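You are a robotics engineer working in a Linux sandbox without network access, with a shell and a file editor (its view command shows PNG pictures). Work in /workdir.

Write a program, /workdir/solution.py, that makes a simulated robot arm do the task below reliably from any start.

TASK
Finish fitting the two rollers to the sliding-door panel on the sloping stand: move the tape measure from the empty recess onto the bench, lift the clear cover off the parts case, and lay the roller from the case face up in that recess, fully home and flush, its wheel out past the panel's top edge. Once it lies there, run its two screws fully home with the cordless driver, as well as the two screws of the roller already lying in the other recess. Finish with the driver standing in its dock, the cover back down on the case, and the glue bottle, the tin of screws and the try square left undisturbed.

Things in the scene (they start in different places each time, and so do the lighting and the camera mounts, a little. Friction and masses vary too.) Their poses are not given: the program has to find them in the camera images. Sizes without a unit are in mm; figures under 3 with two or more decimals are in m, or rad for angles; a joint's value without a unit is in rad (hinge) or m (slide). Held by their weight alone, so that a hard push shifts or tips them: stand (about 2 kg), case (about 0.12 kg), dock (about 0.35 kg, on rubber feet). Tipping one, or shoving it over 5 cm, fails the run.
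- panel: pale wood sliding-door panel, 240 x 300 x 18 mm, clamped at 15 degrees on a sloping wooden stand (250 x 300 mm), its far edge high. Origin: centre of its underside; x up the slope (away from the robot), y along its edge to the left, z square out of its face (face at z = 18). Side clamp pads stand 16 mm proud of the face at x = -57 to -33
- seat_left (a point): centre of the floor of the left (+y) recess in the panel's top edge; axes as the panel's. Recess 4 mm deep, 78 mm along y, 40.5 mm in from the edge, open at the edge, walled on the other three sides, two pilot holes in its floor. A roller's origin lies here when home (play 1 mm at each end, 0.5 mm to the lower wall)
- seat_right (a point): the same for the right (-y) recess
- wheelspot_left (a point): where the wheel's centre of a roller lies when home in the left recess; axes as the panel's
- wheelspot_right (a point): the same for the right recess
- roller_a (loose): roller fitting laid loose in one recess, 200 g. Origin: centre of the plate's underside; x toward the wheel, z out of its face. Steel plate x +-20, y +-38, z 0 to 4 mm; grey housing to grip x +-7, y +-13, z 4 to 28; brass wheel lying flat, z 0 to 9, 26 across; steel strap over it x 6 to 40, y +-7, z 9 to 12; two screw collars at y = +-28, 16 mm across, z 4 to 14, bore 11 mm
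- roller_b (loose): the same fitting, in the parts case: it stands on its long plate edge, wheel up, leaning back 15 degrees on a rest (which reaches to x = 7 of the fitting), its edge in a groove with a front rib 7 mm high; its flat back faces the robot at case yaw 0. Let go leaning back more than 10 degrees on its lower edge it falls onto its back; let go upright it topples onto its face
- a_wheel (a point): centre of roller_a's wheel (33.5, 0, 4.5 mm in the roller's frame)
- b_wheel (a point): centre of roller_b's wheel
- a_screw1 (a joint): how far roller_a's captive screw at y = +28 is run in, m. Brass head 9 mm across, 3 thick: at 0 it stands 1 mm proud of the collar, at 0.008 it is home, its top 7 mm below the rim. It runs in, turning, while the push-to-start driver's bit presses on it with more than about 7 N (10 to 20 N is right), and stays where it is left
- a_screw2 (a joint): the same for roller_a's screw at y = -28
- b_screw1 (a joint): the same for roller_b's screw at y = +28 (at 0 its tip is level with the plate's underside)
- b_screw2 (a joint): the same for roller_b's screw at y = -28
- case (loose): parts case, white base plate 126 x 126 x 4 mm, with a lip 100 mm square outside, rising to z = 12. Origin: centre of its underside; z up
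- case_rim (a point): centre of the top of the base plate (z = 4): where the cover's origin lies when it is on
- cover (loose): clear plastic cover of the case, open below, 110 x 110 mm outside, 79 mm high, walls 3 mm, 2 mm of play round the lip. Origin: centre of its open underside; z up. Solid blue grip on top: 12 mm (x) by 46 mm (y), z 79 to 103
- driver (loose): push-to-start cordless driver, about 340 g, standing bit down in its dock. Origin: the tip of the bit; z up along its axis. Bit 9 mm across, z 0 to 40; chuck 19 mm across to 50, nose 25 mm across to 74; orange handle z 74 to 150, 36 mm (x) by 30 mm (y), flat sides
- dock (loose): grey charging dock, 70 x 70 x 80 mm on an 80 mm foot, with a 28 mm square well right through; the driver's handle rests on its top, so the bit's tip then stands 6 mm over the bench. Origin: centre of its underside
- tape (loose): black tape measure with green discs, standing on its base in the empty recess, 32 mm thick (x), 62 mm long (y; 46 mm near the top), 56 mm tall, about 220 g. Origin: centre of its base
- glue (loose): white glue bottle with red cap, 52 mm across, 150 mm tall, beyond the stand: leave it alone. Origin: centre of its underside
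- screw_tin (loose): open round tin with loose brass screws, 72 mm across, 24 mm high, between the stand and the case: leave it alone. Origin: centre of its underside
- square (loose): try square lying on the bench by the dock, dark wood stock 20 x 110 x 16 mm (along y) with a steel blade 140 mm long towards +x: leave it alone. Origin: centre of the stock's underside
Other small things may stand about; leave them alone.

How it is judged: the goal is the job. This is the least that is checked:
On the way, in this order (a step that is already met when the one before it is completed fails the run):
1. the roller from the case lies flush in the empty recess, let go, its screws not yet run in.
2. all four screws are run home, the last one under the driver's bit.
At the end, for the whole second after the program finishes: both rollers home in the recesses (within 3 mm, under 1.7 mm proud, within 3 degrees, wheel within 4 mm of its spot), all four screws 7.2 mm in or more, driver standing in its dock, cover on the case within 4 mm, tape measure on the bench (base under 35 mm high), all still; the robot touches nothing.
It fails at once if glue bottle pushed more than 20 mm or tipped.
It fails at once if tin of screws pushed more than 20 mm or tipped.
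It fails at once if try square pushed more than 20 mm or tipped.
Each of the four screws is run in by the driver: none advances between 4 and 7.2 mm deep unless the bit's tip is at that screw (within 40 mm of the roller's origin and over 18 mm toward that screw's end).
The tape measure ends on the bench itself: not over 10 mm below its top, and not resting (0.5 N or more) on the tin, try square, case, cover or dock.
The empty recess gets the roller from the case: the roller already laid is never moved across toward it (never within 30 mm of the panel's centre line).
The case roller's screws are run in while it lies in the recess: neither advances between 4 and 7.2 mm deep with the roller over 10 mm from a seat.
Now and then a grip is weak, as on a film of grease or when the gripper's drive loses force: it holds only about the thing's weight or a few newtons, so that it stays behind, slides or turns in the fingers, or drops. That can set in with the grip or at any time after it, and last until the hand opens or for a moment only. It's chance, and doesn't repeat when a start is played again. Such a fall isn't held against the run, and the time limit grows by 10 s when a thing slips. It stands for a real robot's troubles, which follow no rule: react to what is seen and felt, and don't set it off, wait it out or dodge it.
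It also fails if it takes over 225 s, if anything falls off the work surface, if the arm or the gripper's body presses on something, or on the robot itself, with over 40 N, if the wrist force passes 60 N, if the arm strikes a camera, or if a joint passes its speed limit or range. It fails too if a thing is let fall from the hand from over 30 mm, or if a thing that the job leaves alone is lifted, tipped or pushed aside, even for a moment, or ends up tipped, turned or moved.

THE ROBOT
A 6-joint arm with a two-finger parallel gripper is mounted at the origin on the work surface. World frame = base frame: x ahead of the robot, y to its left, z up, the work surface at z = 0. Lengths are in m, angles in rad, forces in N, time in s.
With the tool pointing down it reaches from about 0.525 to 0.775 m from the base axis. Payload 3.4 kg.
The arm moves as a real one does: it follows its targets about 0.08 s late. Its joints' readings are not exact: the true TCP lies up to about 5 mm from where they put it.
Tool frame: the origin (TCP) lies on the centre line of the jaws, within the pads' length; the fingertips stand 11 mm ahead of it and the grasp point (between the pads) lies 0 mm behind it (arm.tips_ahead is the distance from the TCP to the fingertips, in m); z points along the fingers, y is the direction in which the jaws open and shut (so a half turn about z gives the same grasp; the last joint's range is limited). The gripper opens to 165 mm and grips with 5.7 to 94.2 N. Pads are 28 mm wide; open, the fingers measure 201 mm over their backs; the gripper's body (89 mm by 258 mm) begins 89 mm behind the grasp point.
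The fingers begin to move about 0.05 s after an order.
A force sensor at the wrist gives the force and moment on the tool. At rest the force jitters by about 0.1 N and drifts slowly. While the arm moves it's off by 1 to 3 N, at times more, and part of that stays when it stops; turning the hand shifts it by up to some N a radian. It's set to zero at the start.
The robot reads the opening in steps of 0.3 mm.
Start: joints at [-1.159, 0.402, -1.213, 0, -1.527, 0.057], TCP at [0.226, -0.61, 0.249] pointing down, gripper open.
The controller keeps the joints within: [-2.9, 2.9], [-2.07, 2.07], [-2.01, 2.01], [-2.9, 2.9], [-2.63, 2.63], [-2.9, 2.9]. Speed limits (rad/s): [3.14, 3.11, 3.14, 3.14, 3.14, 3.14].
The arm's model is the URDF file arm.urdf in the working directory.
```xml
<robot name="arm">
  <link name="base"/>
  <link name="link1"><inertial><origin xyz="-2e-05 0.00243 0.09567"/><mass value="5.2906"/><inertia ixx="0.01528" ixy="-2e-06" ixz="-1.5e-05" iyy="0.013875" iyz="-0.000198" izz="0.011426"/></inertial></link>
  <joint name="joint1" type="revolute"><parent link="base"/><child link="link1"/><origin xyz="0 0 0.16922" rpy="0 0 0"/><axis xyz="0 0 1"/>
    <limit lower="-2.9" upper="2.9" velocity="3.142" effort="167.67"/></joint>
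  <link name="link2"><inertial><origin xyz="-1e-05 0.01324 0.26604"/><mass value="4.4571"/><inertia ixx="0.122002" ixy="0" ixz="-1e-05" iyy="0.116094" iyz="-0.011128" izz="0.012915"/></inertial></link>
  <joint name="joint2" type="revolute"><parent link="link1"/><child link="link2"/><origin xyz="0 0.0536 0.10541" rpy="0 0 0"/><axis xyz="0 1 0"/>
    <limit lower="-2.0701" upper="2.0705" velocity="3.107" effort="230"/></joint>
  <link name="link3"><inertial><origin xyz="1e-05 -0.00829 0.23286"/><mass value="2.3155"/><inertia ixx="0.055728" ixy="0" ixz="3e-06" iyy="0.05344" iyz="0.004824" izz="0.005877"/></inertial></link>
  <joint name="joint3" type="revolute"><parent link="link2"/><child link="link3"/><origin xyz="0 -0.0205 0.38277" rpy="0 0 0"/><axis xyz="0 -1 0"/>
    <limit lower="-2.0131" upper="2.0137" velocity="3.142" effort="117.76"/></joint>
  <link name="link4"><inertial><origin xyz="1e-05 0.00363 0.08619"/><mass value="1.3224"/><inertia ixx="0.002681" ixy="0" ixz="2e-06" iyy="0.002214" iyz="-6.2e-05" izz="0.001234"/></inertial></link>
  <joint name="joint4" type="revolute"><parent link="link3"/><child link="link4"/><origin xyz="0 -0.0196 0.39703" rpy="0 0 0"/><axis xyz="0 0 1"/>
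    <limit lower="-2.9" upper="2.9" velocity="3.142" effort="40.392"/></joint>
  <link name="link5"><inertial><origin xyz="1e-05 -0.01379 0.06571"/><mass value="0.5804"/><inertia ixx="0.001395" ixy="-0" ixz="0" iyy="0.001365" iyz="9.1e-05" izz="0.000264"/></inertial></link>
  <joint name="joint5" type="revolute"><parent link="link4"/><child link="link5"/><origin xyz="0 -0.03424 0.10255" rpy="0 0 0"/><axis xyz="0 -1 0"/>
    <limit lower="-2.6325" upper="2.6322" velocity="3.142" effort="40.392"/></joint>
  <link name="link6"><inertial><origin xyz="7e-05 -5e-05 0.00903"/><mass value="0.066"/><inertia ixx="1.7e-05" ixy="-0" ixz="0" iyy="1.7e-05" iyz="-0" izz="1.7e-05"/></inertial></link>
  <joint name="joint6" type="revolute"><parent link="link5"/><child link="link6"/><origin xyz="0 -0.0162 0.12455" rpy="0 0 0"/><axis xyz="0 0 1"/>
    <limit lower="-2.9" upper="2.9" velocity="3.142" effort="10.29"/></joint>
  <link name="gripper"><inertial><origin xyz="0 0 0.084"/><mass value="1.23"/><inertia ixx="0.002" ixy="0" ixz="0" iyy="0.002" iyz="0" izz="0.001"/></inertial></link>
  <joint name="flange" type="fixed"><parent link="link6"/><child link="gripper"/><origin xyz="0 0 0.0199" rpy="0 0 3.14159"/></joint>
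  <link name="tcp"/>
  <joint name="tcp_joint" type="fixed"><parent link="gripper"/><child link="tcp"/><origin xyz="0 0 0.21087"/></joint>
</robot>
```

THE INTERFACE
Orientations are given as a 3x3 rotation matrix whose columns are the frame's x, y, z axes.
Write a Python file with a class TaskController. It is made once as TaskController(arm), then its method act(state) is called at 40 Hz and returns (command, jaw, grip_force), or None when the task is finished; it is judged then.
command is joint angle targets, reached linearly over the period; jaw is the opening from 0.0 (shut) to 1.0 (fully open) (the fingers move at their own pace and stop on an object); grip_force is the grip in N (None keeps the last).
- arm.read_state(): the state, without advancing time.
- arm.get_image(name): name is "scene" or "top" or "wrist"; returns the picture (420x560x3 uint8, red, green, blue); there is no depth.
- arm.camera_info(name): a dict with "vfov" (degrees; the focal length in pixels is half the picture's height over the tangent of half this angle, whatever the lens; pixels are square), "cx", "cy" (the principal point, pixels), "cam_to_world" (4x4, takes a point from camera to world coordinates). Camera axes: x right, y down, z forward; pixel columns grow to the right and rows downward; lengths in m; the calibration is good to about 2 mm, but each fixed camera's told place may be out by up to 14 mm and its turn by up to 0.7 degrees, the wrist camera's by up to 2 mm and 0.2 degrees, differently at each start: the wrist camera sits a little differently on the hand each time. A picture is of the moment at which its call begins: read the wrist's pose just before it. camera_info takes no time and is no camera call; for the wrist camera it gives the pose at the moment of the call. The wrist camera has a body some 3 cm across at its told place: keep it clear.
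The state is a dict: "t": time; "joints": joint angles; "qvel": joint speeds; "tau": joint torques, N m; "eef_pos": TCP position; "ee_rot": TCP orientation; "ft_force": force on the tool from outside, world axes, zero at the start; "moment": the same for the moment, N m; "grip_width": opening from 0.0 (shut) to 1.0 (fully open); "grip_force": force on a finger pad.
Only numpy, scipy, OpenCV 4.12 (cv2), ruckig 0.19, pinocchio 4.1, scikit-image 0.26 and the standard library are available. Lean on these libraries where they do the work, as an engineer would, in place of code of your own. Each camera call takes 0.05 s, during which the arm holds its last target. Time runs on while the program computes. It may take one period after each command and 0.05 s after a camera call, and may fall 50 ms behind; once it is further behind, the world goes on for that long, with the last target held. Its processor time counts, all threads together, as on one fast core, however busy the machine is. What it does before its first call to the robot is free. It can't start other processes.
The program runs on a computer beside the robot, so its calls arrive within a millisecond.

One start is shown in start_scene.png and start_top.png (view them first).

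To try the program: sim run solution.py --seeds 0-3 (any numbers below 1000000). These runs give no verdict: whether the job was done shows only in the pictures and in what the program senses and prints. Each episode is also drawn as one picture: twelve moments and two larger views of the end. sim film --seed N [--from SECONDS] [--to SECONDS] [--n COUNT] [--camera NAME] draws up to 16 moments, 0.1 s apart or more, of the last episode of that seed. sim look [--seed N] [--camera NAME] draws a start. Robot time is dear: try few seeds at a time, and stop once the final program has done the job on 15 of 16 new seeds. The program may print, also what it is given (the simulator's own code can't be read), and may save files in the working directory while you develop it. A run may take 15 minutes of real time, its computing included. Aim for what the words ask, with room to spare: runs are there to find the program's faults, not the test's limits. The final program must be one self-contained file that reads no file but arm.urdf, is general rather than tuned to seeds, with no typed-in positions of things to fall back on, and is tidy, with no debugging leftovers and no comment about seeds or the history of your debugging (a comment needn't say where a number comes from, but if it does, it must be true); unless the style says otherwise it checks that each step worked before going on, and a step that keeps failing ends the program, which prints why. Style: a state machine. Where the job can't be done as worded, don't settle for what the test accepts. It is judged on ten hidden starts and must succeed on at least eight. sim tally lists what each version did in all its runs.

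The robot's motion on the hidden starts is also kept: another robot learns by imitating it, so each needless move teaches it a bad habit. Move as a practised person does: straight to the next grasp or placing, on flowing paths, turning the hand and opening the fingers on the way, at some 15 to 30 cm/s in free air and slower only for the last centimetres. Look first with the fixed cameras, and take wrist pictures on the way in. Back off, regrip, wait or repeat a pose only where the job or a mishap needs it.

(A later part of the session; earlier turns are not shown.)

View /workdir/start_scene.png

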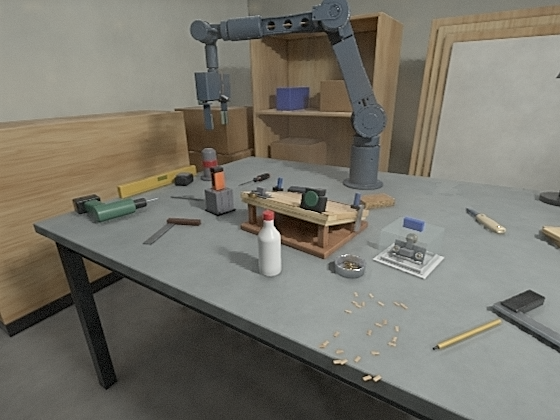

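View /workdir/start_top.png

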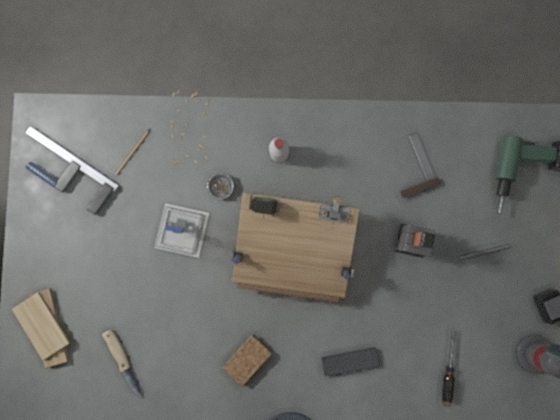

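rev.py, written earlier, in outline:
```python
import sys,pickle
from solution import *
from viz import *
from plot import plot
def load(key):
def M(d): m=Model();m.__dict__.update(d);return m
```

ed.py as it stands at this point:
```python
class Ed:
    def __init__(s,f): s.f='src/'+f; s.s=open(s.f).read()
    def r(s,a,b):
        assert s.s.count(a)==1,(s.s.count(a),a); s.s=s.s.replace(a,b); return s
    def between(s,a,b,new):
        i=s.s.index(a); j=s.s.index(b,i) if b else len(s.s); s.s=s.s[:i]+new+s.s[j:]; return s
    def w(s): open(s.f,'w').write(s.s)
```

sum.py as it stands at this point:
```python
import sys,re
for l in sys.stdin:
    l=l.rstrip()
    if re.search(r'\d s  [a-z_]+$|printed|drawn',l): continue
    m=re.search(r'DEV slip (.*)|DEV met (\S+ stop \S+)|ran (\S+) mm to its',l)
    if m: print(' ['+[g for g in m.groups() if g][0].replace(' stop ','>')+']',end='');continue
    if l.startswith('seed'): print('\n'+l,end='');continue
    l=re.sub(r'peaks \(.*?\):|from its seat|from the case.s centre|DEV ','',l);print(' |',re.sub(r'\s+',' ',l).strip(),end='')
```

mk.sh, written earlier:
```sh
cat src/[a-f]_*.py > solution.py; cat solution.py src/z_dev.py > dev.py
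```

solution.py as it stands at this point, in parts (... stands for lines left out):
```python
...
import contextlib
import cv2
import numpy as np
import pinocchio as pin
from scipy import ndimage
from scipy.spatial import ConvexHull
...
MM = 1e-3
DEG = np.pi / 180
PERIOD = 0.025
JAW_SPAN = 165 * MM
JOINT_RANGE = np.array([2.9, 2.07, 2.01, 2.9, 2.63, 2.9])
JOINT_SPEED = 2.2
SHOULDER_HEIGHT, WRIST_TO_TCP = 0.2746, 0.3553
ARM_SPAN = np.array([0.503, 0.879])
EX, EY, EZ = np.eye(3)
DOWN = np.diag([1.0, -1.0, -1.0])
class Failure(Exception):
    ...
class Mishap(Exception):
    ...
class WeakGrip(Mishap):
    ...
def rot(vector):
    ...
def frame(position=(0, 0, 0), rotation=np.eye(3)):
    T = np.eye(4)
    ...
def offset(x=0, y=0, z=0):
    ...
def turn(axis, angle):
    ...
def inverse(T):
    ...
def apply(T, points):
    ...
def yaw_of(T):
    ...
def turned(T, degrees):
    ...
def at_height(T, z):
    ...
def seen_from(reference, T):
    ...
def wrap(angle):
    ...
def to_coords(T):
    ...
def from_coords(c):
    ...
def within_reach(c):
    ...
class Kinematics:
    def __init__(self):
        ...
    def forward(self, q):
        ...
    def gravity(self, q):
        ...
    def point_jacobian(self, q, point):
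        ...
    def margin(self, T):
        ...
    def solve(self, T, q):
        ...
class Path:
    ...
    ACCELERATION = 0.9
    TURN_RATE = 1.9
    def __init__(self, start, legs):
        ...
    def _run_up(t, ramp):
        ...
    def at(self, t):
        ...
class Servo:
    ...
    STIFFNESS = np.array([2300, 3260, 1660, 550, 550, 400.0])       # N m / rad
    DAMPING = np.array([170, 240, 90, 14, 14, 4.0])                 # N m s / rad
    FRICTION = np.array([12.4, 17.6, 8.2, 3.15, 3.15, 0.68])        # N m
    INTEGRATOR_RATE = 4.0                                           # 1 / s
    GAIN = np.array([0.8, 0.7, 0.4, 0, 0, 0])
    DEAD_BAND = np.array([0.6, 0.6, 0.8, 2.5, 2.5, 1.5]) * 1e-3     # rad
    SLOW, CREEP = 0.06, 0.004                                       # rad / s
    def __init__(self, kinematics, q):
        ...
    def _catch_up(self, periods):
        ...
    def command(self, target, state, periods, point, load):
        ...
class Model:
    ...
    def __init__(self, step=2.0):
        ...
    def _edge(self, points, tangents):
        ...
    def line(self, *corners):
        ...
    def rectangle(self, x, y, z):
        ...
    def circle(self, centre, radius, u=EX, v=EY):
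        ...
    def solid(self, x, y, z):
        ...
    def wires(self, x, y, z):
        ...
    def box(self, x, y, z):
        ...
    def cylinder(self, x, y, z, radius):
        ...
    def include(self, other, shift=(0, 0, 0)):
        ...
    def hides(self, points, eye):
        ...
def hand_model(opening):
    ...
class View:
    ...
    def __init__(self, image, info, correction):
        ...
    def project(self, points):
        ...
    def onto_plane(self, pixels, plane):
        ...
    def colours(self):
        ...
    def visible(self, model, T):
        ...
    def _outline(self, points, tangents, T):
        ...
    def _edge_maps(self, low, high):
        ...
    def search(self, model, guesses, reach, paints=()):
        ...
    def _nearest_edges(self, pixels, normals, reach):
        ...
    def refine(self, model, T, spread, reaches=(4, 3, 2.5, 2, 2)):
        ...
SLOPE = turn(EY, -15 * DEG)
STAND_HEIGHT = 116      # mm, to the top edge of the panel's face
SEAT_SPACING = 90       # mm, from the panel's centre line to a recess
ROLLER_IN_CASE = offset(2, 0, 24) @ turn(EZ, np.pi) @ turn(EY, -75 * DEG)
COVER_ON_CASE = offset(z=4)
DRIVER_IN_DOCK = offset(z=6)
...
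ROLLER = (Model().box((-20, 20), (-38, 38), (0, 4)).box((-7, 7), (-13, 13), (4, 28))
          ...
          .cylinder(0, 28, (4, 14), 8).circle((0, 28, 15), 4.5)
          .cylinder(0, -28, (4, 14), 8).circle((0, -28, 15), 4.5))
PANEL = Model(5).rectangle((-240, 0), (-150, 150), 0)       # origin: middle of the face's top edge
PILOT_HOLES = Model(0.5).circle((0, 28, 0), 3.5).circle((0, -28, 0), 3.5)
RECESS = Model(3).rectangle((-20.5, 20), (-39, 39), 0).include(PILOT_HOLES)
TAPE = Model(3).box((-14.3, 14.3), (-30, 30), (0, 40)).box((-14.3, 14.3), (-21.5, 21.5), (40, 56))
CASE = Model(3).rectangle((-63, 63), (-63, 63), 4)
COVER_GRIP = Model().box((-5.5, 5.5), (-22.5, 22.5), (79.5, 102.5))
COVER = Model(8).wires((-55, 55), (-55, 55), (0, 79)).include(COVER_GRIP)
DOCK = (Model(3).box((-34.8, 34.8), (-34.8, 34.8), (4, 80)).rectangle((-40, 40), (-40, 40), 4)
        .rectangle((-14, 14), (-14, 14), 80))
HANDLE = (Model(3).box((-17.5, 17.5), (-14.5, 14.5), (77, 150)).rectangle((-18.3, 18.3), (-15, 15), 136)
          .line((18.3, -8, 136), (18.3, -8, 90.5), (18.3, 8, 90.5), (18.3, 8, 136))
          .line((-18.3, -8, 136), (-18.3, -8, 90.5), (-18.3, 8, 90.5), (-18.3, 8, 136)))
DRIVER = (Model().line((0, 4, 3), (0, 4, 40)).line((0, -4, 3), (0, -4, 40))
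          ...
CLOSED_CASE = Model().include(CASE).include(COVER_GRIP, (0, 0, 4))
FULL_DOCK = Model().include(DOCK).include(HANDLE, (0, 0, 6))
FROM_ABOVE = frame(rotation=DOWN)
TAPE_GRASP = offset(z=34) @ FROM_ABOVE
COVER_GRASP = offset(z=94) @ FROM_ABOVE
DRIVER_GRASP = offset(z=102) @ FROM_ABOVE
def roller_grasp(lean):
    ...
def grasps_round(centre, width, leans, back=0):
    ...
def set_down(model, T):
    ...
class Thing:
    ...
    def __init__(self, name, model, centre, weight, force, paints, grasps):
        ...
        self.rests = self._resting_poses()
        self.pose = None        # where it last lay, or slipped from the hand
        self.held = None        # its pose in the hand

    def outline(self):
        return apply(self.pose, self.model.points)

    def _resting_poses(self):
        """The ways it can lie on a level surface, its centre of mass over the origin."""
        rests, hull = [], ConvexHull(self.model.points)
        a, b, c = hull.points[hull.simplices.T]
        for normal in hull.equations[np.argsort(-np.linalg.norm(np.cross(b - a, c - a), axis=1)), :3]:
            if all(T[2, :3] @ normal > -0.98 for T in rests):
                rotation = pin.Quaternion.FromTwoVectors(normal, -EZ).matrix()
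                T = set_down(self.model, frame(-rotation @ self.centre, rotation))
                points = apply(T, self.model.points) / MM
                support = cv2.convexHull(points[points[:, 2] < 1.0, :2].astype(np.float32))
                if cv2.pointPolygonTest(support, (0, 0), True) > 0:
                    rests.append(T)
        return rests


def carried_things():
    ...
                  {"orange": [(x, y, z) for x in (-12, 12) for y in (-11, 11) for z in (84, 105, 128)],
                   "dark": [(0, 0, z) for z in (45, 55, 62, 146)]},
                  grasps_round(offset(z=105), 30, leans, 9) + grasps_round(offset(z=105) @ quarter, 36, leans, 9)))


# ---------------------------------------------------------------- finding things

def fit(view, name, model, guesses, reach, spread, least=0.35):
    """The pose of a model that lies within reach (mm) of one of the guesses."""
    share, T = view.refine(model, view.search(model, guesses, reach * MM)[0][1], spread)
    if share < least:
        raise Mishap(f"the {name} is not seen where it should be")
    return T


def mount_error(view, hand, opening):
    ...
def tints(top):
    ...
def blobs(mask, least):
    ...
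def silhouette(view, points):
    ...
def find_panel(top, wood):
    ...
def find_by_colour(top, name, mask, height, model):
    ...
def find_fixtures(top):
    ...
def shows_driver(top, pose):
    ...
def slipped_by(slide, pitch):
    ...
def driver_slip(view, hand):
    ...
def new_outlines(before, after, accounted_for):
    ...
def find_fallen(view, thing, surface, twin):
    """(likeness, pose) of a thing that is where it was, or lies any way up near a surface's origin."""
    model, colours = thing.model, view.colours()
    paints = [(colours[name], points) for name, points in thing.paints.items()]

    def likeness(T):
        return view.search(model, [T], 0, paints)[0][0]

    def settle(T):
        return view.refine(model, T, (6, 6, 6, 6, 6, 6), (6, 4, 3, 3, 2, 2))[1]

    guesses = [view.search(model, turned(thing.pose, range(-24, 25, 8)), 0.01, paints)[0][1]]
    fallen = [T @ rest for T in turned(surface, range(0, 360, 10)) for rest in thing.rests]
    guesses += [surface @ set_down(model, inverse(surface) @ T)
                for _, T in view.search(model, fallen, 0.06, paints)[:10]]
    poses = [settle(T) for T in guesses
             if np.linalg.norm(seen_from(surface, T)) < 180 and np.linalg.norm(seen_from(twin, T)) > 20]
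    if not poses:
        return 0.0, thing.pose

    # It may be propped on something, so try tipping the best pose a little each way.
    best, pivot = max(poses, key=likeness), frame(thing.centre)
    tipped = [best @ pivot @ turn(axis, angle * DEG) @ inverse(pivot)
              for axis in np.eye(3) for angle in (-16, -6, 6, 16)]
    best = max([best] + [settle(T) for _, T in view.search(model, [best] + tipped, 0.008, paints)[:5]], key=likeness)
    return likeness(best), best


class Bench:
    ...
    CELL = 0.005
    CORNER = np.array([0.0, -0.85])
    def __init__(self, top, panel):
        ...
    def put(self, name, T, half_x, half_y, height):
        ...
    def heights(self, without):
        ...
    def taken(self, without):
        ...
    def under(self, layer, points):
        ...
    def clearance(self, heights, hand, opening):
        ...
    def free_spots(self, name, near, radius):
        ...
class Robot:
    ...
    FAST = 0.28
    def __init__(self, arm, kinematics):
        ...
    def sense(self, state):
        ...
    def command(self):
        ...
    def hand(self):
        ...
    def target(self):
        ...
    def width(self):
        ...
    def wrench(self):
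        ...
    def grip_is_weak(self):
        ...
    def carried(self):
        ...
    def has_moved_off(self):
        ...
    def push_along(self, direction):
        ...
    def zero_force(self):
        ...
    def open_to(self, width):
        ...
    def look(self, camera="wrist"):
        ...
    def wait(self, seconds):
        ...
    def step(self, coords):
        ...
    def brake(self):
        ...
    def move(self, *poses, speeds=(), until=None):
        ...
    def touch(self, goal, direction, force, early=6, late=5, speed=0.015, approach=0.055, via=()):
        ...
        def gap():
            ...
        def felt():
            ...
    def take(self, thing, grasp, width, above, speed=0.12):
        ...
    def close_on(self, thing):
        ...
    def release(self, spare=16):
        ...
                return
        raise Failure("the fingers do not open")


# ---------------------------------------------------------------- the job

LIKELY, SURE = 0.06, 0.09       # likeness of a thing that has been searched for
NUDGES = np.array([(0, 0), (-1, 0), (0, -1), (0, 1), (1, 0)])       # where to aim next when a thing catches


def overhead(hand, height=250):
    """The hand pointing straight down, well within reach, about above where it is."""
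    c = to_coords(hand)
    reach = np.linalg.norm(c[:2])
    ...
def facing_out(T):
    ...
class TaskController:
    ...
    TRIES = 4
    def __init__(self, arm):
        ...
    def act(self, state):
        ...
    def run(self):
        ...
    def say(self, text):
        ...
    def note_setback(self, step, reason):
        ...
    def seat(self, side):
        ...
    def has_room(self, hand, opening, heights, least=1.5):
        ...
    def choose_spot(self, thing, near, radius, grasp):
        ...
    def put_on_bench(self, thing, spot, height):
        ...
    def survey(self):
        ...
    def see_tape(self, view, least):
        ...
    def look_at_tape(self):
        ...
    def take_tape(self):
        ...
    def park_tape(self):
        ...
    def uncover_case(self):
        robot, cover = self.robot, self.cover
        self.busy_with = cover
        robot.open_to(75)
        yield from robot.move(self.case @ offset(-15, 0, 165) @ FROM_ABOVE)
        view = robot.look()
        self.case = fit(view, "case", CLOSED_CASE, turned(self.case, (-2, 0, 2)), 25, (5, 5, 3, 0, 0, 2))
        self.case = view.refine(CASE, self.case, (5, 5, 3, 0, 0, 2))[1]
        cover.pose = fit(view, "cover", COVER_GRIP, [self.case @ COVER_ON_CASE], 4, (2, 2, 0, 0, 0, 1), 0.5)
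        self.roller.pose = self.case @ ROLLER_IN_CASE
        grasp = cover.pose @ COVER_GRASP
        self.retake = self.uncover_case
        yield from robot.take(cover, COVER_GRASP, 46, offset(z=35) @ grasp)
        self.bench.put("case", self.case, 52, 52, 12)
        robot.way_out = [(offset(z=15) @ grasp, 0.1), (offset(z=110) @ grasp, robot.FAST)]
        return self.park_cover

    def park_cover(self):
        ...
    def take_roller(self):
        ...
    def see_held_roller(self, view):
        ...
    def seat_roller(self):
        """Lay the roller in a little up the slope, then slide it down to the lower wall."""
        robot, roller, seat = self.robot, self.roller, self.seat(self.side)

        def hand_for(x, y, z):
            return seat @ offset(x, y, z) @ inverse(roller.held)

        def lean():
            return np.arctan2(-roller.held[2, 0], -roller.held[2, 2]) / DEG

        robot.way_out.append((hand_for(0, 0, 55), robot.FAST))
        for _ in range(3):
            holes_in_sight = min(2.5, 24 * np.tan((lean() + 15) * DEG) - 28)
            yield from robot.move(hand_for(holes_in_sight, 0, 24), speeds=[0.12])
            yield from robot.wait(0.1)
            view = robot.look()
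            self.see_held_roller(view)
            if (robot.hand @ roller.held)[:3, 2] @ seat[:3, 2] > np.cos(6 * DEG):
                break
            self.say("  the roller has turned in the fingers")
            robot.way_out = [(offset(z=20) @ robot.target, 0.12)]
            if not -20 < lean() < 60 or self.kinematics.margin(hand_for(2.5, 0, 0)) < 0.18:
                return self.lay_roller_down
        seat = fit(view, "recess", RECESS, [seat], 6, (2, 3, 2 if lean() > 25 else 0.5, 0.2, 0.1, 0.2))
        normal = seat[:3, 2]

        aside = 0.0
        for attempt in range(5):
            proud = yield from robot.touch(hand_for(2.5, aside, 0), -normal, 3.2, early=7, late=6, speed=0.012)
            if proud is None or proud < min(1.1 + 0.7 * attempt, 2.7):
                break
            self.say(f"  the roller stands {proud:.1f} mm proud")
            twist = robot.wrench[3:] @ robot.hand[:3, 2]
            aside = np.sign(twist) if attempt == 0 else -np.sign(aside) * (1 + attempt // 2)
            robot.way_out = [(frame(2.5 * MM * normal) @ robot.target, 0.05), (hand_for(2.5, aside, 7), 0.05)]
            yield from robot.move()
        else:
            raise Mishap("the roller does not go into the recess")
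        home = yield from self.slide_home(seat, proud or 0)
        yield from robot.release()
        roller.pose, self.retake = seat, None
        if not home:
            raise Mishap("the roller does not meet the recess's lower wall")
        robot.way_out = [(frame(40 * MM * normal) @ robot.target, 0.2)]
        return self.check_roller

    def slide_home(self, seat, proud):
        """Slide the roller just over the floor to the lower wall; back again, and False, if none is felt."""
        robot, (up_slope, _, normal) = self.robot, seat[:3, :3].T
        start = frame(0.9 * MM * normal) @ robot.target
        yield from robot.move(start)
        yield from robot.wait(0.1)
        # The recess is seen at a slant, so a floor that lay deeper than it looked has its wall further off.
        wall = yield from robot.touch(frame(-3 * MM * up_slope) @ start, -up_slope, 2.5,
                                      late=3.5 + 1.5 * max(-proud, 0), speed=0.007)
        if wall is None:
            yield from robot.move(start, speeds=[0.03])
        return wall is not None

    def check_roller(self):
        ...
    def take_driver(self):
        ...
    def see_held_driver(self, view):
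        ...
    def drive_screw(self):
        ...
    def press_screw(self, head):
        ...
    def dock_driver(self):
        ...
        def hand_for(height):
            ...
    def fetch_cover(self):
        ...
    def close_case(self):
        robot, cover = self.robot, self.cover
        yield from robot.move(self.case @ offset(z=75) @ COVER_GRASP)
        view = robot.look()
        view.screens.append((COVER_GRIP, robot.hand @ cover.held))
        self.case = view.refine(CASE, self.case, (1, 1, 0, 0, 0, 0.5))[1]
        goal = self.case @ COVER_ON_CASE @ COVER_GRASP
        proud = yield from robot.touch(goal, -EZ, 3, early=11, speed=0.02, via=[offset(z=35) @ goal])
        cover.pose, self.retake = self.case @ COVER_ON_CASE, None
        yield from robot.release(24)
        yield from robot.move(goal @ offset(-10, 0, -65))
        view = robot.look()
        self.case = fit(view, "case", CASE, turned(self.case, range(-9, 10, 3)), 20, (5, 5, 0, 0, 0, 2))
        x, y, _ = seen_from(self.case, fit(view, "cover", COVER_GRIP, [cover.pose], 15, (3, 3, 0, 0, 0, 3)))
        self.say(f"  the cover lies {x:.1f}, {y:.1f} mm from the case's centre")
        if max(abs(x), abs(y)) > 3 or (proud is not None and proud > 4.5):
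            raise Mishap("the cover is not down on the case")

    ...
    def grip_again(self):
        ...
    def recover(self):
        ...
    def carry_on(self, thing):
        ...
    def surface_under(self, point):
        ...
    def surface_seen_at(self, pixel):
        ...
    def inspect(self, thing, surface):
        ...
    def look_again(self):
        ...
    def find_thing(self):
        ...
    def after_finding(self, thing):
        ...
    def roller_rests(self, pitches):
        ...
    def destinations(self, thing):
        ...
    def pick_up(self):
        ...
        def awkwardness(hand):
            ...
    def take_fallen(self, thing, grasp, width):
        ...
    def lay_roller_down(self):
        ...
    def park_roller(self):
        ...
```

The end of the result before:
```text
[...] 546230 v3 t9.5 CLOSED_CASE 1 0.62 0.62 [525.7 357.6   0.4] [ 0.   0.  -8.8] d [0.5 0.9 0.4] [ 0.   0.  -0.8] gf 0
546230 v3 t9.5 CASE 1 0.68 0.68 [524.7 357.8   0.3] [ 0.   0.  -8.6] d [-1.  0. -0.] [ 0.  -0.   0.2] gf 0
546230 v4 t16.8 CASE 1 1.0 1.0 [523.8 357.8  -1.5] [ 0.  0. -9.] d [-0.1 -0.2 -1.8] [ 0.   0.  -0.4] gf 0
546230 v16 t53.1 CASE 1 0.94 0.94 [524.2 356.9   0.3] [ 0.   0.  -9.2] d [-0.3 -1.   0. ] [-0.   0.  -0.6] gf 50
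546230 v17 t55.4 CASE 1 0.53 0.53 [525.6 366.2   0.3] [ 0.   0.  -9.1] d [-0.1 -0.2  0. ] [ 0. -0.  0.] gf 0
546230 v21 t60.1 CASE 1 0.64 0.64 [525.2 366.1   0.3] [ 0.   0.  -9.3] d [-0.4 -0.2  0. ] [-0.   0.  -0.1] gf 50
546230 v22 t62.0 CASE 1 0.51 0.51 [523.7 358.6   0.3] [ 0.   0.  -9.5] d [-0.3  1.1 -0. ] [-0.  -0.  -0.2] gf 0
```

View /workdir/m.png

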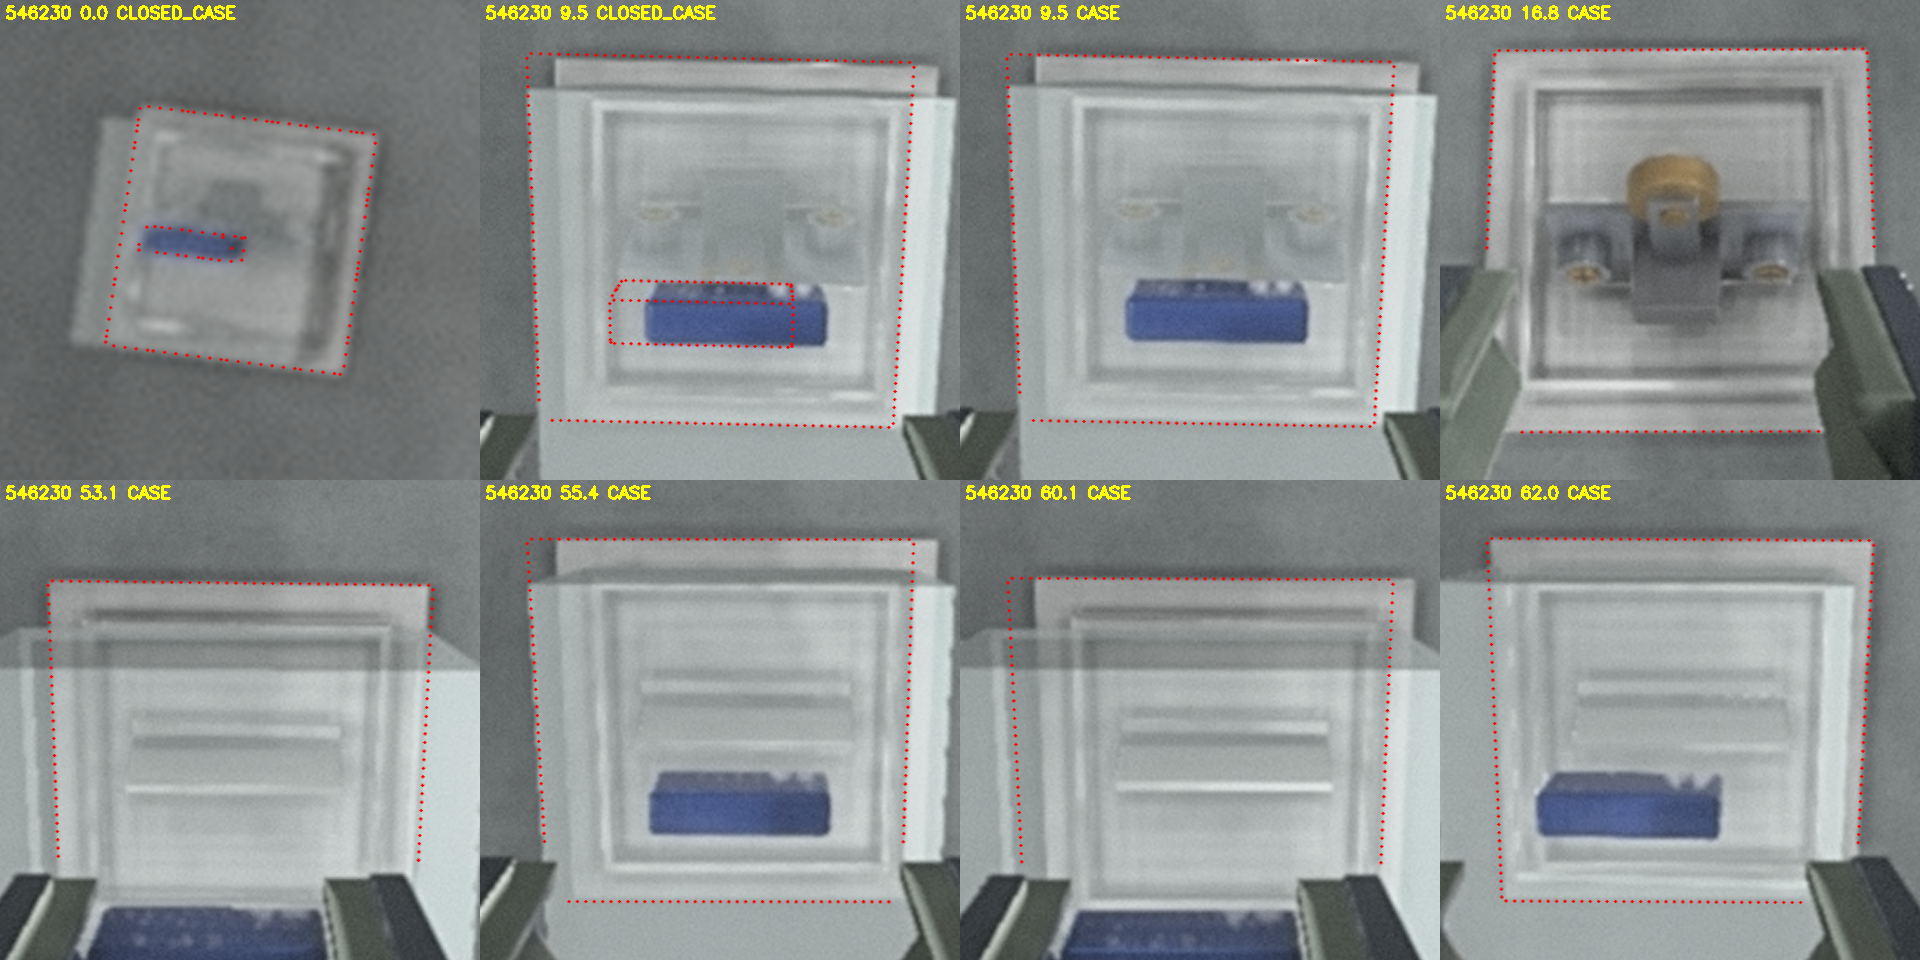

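```bash
cd /workdir; cat > t9.py <<'E'
from rev import *
import re
rng=np.random.default_rng(0)
END=Model(1.5).line((50,-63,4),(63,-63,4),(63,63,4),(50,63,4))
END2=Model(1.5).line((50,-63,4),(63,-63,4)).line((63,63,4),(50,63,4)).include(Model(5).line((63,-63,4),(63,63,4)))
ENDS=np.array([(0,y,107) for y in (-20,20)])*MM
keys=list(dict.fromkeys(k for f in 'o6 o1 o2 o3'.split() for k in re.findall(r'key (\d+)',open(f+'.txt').read())))
def e(A,B): d=inverse(A)@B; return np.r_[d[:3,3]*1e3,yaw_of(d)/DEG]
for k in keys:
    views,fits,tr,msgs=load(k); C=[x for x in fits if x[1]=='CASE']
    truth=C[1][4][1]; v=mkview(views[C[0][0]]); out=[]
    for i in range(6):
        g=C[0][4][1]@offset(*rng.uniform(-8,8,2))@turn(EZ,rng.uniform(-2,2)*DEG); g=at_height(g,0)
        T=v.search(CLOSED_CASE,turned(g,(-2,0,2)),.025,[(v.colours()['blue'],ENDS)])[0][1]
        s,T=v.refine(CLOSED_CASE,T,(5,5,3,0,0,2)); T2=v.refine(CASE,T,(5,5,3,0,0,2))[1]; out.append(e(C[0][4][1],T2))
    out=np.array(out); s2,G=v.refine(COVER_GRIP,v.search(COVER_GRIP,[T2@COVER_ON_CASE],.004)[0][1],(2,2,0,0,0,1))
    print(k,'open %.2f'%s,out.mean(0).round(1),np.ptp(out,axis=0).max().round(1),'grip %.2f'%s2,seen_from(T2,G)[:2].round(1),end=' ')
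    for c in C[2:4]:
        v=mkview(views[c[0]]); ref=C[2][4][1]
        for m in (END2,):
            out=[]
            for i in range(8):
                g=ref@offset(*rng.uniform(-6,6,2))@turn(EZ,rng.uniform(-2,2)*DEG)
                s,T=v.refine(m,v.search(m,turned(g,(-3,0,3)),.012)[0][1],(3,3,0,0,0,2)); out.append(e(ref,T))
            print('| %.2f'%s,np.median(out,0)[[0,1,3]].round(1),np.abs(out).max().round(1),end=' ')
    print()
E
python3 t9.py
```

```text
546230 open 0.36 [  0.6 -11.2  -1.    0.2] 10.4 grip 0.65 [0.9 4.4] | 0.80 [-0.   0.2 -0.1] 1.4 | 0.74 [-0.2  0.8  0.1] 1.4 
535735 open 0.90 [ 0. -0.  0.  0.] 0.0 grip 0.78 [0.5 0.1] | 0.79 [ 1.4 -1.6  1.7] 1.8 | 1.00 [-0.  0. -0.] 13.2 
511223 open 0.91 [-0. -0.  0. -0.] 0.0 grip 0.72 [0.6 0.1] | 1.00 [-0. -0.  0.] 0.1 | 1.00 [0.1 0.3 0. ] 0.4 
523997 open 0.84 [-0.  0. -0. -0.] 0.0 grip 0.70 [ 0.5 -0.5] | 1.00 [ 0.  -0.1  0. ] 0.1 | 1.00 [ 0.1  0.  -0.1] 0.1 
542795 open 0.93 [-0. -0. -0. -0.] 0.0 grip 0.78 [ 0.3 -0.2] | 1.00 [-0. -0.  0.] 0.0 | 1.00 [ 0.1 -0.   0. ] 0.1 
538605 open 0.89 [ 0. -0. -0. -0.] 0.0 grip 0.67 [ 0.3 -0.3] | 1.00 [-0.  -0.1  0.1] 0.2 | 1.00 [ 0.3 -0.1  0. ] 0.3 
520433 open 0.92 [-0. -0. -0.  0.] 0.0 grip 0.73 [ 0.6 -0.2] | 1.00 [-0.  -0.1  0. ] 0.1 | 1.00 [-0.3  0.1  0. ] 0.3 
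513666 open 0.92 [-0.  0. -0. -0.] 0.0 grip 0.83 [ 0.2 -0.4] | 1.00 [ 0.  -0.1  0. ] 0.1 | 1.00 [-0.  -0.1 -0. ] 0.1 
542035 open 0.81 [ 0. -0.  0.  0.] 0.0 grip 0.77 [ 1.  -0.2] | 1.00 [-0.  -0.1  0. ] 0.1 | 1.00 [ 0.1  0.  -0. ] 0.1 
531494 open 0.86 [-0. -0. -0. -0.] 0.0 grip 0.70 [ 0.2 -0.7] | 1.00 [-0.  0.  0.] 0.1 | 1.00 [ 0.1 -0.1  0.1] 0.1 
546179 open 0.87 [ 0.  0. -0. -0.] 0.0 grip 0.67 [ 0.4 -0.3] | 1.00 [-0. -0.  0.] 0.1 | 1.00 [-0.   0.2  0.1] 0.2 
541206 open 0.83 [ 0.  0.  0. -0.] 0.0 grip 0.79 [ 0.9 -0. ] | 1.00 [-0. -0. -0.] 0.1 | 1.00 [ 0.1 -0.1  0. ] 0.1 
540220 open 0.91 [-0. -0. -0. -0.] 0.0 grip 0.72 [ 0.5 -0.2] | 1.00 [ 0.  -0.1  0.1] 0.1 | 0.98 [ 0.2 -0.  -0. ] 12.9 
507771 open 0.94 [ 0. -0.  0. -0.] 0.0 grip 0.76 [0.4 0.2] | 1.00 [-0. -0.  0.] 0.0 | 1.00 [ 0.1 -0.  -0. ] 1.7 
530211 open 0.80 [ 0. -0. -0. -0.] 0.0 grip 0.87 [1.1 0.1] | 1.00 [-0.  -0.1  0.1] 0.1 | 1.00 [ 0.2 -0.1  0. ] 0.2 
526874 open 0.92 [-0.  0. -0.  0.] 0.0 grip 0.77 [ 0.6 -0.4] | 1.00 [ 0.  -0.1  0. ] 0.1 | 1.00 [ 0.2 -0.1  0. ] 0.2 
526746 open 0.88 [ 0. -0.  0. -0.] 0.0 grip 0.76 [ 0.7 -0.2] | 1.00 [-0.  -0.1  0. ] 0.1 | 1.00 [ 0.2 -0.2  0.1] 0.2 
509339 open 0.85 [-0. -0. -0. -0.] 0.0 grip 0.89 [ 0.7 -0.4] | 1.00 [-0.  -0.1  0.1] 0.1 | 1.00 [ 0.1 -0.   0. ] 0.1 
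523481 open 0.92 [-0. -0.  0. -0.] 0.0 grip 0.73 [ 0.5 -0.3] | 1.00 [ 0.  -0.2  0.1] 0.2 | 1.00 [ 0.5 -0.1  0. ] 0.5
```

```bash
cd /workdir; python3 - <<'E'
s=open('t9.py').read()
s=s.replace("T=v.search(CLOSED_CASE,turned(g,(-2,0,2)),.025,[(v.colours()['blue'],ENDS)])[0][1]","G=v.search(COVER_GRIP,turned(g@COVER_ON_CASE,(-2,0,2)),.025,[(v.colours()['blue'],cover.paints['blue'])])[0][1];G=v.refine(COVER_GRIP,G,(3,3,0,0,0,2))[1];s,T=v.refine(END2,v.search(END2,turned(G@inverse(COVER_ON_CASE),(-2,0,2)),.005)[0][1],(3,3,0,0,0,2));T1=T")
s=s.replace("s,T=v.refine(CLOSED_CASE,T,(5,5,3,0,0,2)); T2=v.refine(CASE,T,(5,5,3,0,0,2))[1]","T2=v.refine(CASE,T,(3,3,3,0,0,2),(2.5,2,2))[1]")
s=s.replace("rng.uniform(-6,6,2))@turn(EZ,rng.uniform(-2,2)","rng.uniform(-2,2,2))@turn(EZ,rng.uniform(-1,1)").replace("turned(g,(-3,0,3)),.012","turned(g,(-2,0,2)),.005").replace("keys=","cover=carried_things()[1]\nkeys=")
open('t9.py','w').write(s)
E
python3 t9.py
```

```text
546230 open 0.93 [-0.3 -8.7 -4.  -0.1] 0.0 grip 0.69 [0.4 0.1] | 0.81 [ 0.   1.3 -0.1] 1.4 | 0.81 [-0.2  1.4  0. ] 1.4 
535735 open 1.00 [ 0. -0.  0.  0.] 0.0 grip 0.73 [0.5 0.1] | 1.00 [-0. -0.  0.] 0.0 | 1.00 [-0.   0.1 -0. ] 0.1 
511223 open 1.00 [ 0. -0.  0. -0.] 0.0 grip 0.73 [0.6 0.1] | 1.00 [-0. -0.  0.] 0.0 | 1.00 [0.1 0.3 0. ] 0.4 
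523997 open 1.00 [ 0. -0.  0.  0.] 0.0 grip 0.69 [ 0.5 -0.5] | 1.00 [ 0.  -0.1  0.1] 0.1 | 1.00 [ 0.1  0.  -0.1] 0.1 
542795 open 1.00 [ 0. -0.  0.  0.] 0.0 grip 0.78 [ 0.3 -0.2] | 1.00 [-0. -0.  0.] 0.0 | 1.00 [ 0.1 -0.   0. ] 0.1 
538605 open 1.00 [ 0. -0.  0.  0.] 0.0 grip 0.67 [ 0.3 -0.3] | 1.00 [-0.  -0.1  0.1] 0.2 | 1.00 [ 0.3 -0.  -0. ] 0.3 
520433 open 1.00 [ 0.  0.  0. -0.] 0.0 grip 0.73 [ 0.7 -0.2] | 1.00 [-0.  -0.1  0. ] 0.1 | 1.00 [-0.3  0.1  0. ] 0.3 
513666 open 1.00 [ 0. -0.  0.  0.] 0.0 grip 0.83 [ 0.2 -0.4] | 1.00 [ 0.  -0.1  0. ] 0.1 | 1.00 [-0.  -0.1 -0. ] 0.2 
542035 open 1.00 [ 0. -0.  0.  0.] 0.0 grip 0.77 [ 1.  -0.2] | 1.00 [-0.  -0.1  0. ] 0.1 | 1.00 [ 0.1  0.  -0. ] 0.1 
531494 open 1.00 [ 0. -0.  0.  0.] 0.0 grip 0.71 [ 0.2 -0.7] | 1.00 [-0.  0.  0.] 0.1 | 1.00 [ 0.1 -0.1  0.1] 0.1 
546179 open 0.98 [ 0.  -0.   0.1  0. ] 0.0 grip 0.65 [ 0.4 -0.3] | 1.00 [-0.  -0.1  0. ] 0.1 | 1.00 [-0.   0.2  0.1] 0.2 
541206 open 1.00 [ 0. -0.  0. -0.] 0.0 grip 0.79 [ 0.9 -0. ] | 1.00 [-0. -0. -0.] 0.0 | 1.00 [ 0.1 -0.1  0. ] 0.1 
540220 open 1.00 [ 0.  -0.   0.1 -0. ] 0.0 grip 0.73 [ 0.5 -0.2] | 1.00 [ 0.  -0.1  0.1] 0.1 | 1.00 [ 0.2 -0.  -0. ] 0.2 
507771 open 1.00 [ 0. -0.  0.  0.] 0.0 grip 0.76 [0.4 0.2] | 1.00 [ 0. -0. -0.] 0.0 | 1.00 [ 0.1 -0.  -0. ] 0.1 
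530211 open 1.00 [ 0. -0.  0. -0.] 0.0 grip 0.87 [1.1 0.1] | 1.00 [-0.  -0.1  0.1] 0.1 | 1.00 [ 0.2 -0.1  0.1] 0.2 
526874 open 0.84 [ 0.  -0.   0.1  0. ] 0.0 grip 0.77 [ 0.6 -0.4] | 1.00 [ 0.  -0.1  0. ] 0.1 | 1.00 [ 0.2 -0.1  0. ] 0.2 
526746 open 1.00 [ 0. -0.  0. -0.] 0.0 grip 0.76 [ 0.7 -0.2] | 1.00 [-0. -0.  0.] 0.1 | 1.00 [ 0.2 -0.1  0.1] 0.2 
509339 open 1.00 [ 0. -0.  0. -0.] 0.0 grip 0.89 [ 0.8 -0.4] | 1.00 [-0.  -0.1  0. ] 0.1 | 1.00 [ 0.1 -0.   0. ] 0.1 
523481 open 1.00 [ 0. -0.  0.  0.] 0.0 grip 0.73 [ 0.5 -0.3] | 1.00 [ 0.  -0.2  0.1] 0.2 | 1.00 [ 0.5 -0.1  0. ] 0.5
```

```bash
cd /workdir; python3 - <<'E'
from ed import *
e=Ed('d_things.py')
e.r('''COVER_GRIP = Model()''','''CASE_END = (Model(1.5).line((50, -63, 4), (63, -63, 4)).line((50, 63, 4), (63, 63, 4))
            .include(Model(5).line((63, -63, 4), (63, 63, 4))))     # the part that is not seen through the cover
COVER_GRIP = Model()''')
e.r('spread, least=0.35):','spread, least=0.35, paints=()):').r('guesses, reach * MM)[0][1]','guesses, reach * MM, paints)[0][1]')
e.r('''    model, colours = thing.model, view.colours()
    paints = [(colours[name], points) for name, points in thing.paints.items()]
''','''    model, paints = thing.model, thing.paints_in(view)
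''')
e.r('''    def _resting_poses''','''    def paints_in(self, view):
        colours = view.colours()
        return [(colours[name], points) for name, points in self.paints.items()]

    def _resting_poses''').w()
e=Ed('f_task.py')
e.between('        self.case = fit(view, "case", CLOSED_CASE','        cover.pose = fit(view, "cover", COVER_GRIP, [self.case','''        grip = fit(view, "cover", COVER_GRIP, turned(self.case @ COVER_ON_CASE, (-2, 0, 2)), 25, (3, 3, 0, 0, 0, 2),
                   paints=cover.paints_in(view))
        case = fit(view, "case", CASE_END, turned(grip @ inverse(COVER_ON_CASE), (-2, 0, 2)), 5, (3, 3, 0, 0, 0, 2))
        self.case = view.refine(CASE, case, (3, 3, 3, 0, 0, 2), (2.5, 2, 2))[1]
''')
e.r('''        self.case = fit(view, "case", CASE, turned(self.case, range(-9, 10, 3)), 20, (5, 5, 0, 0, 0, 2))
''','''        try:
            self.case = fit(view, "case", CASE_END, turned(self.case, (-2, 0, 2)), 5, (3, 3, 0, 0, 0, 2), least=0.55)
        except Mishap:      # it has been pushed
            self.case = fit(view, "case", CASE, turned(self.case, range(-9, 10, 3)), 20, (5, 5, 0, 0, 0, 2))
''')
e.s=e.s.replace('hand_for(2.5,','hand_for(RUN_UP,')
e.r('early=7, late=6, speed=0.012)','early=7, late=6,\n                                           speed=0.012)')
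e.r('min(1.1 + 0.7 * attempt, 2.7)','min(1.9 + 0.4 * attempt, 2.7)')
e.r('frame(-3 * MM * up_slope) @ start','frame(-RUN_UP * MM * up_slope) @ start').r('late=3.5 + 1.5','late=4 + 1.5').r('max(-proud, 0), speed=0.007','max(-proud, 0), speed=0.008')
e.r('NUDGES = np','RUN_UP = 4                      # mm up the slope from its seat that the roller is set down\nNUDGES = np')
e.w()
E
sh mk.sh; python3 -m pyflakes solution.py; awk 'length>120{print FNR}' solution.py; sim run dev.py --seeds 203,207 > o6.txt; python3 sum.py < o6.txt
```

```text

seed 203: ran (57.28 s, 0.2 s of it while the program computed) | {'wrist_N': 15.77, 'joint_speed': 0.68} | key 546230 | touch -3.8 | touch 0.4 | touch 0.2 | touch 1.0 | 24.1 s the roller lies -0.6, 0.1 mm and 1.8 degrees [3.0>9.4] [6.3] [0.9>8.9] [8.0] [0.3>8.5] [8.3] [-0.1>8.1] [8.2] | touch -0.1 | touch 0.4 | 55.8 s the cover lies 0.0, 0.2 mm | 55.8 s the job is done
seed 207: ran (57.05 s) | {'wrist_N': 16.22, 'joint_speed': 0.68} | key 535735 | touch -1.6 | touch 0.3 | touch 1.6 | touch 2.5 | 23.2 s the roller lies -1.0, -0.0 mm and 0.5 degrees [1.1>9.2] [8.1] [1.1>9.3] [8.1] [1.2>9.2] [8.0] [1.5>9.1] [7.6] | touch -0.1 | touch 0.3 | 55.7 s the cover lies -0.2, 0.4 mm | 55.7 s the job is done | 2 run
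```

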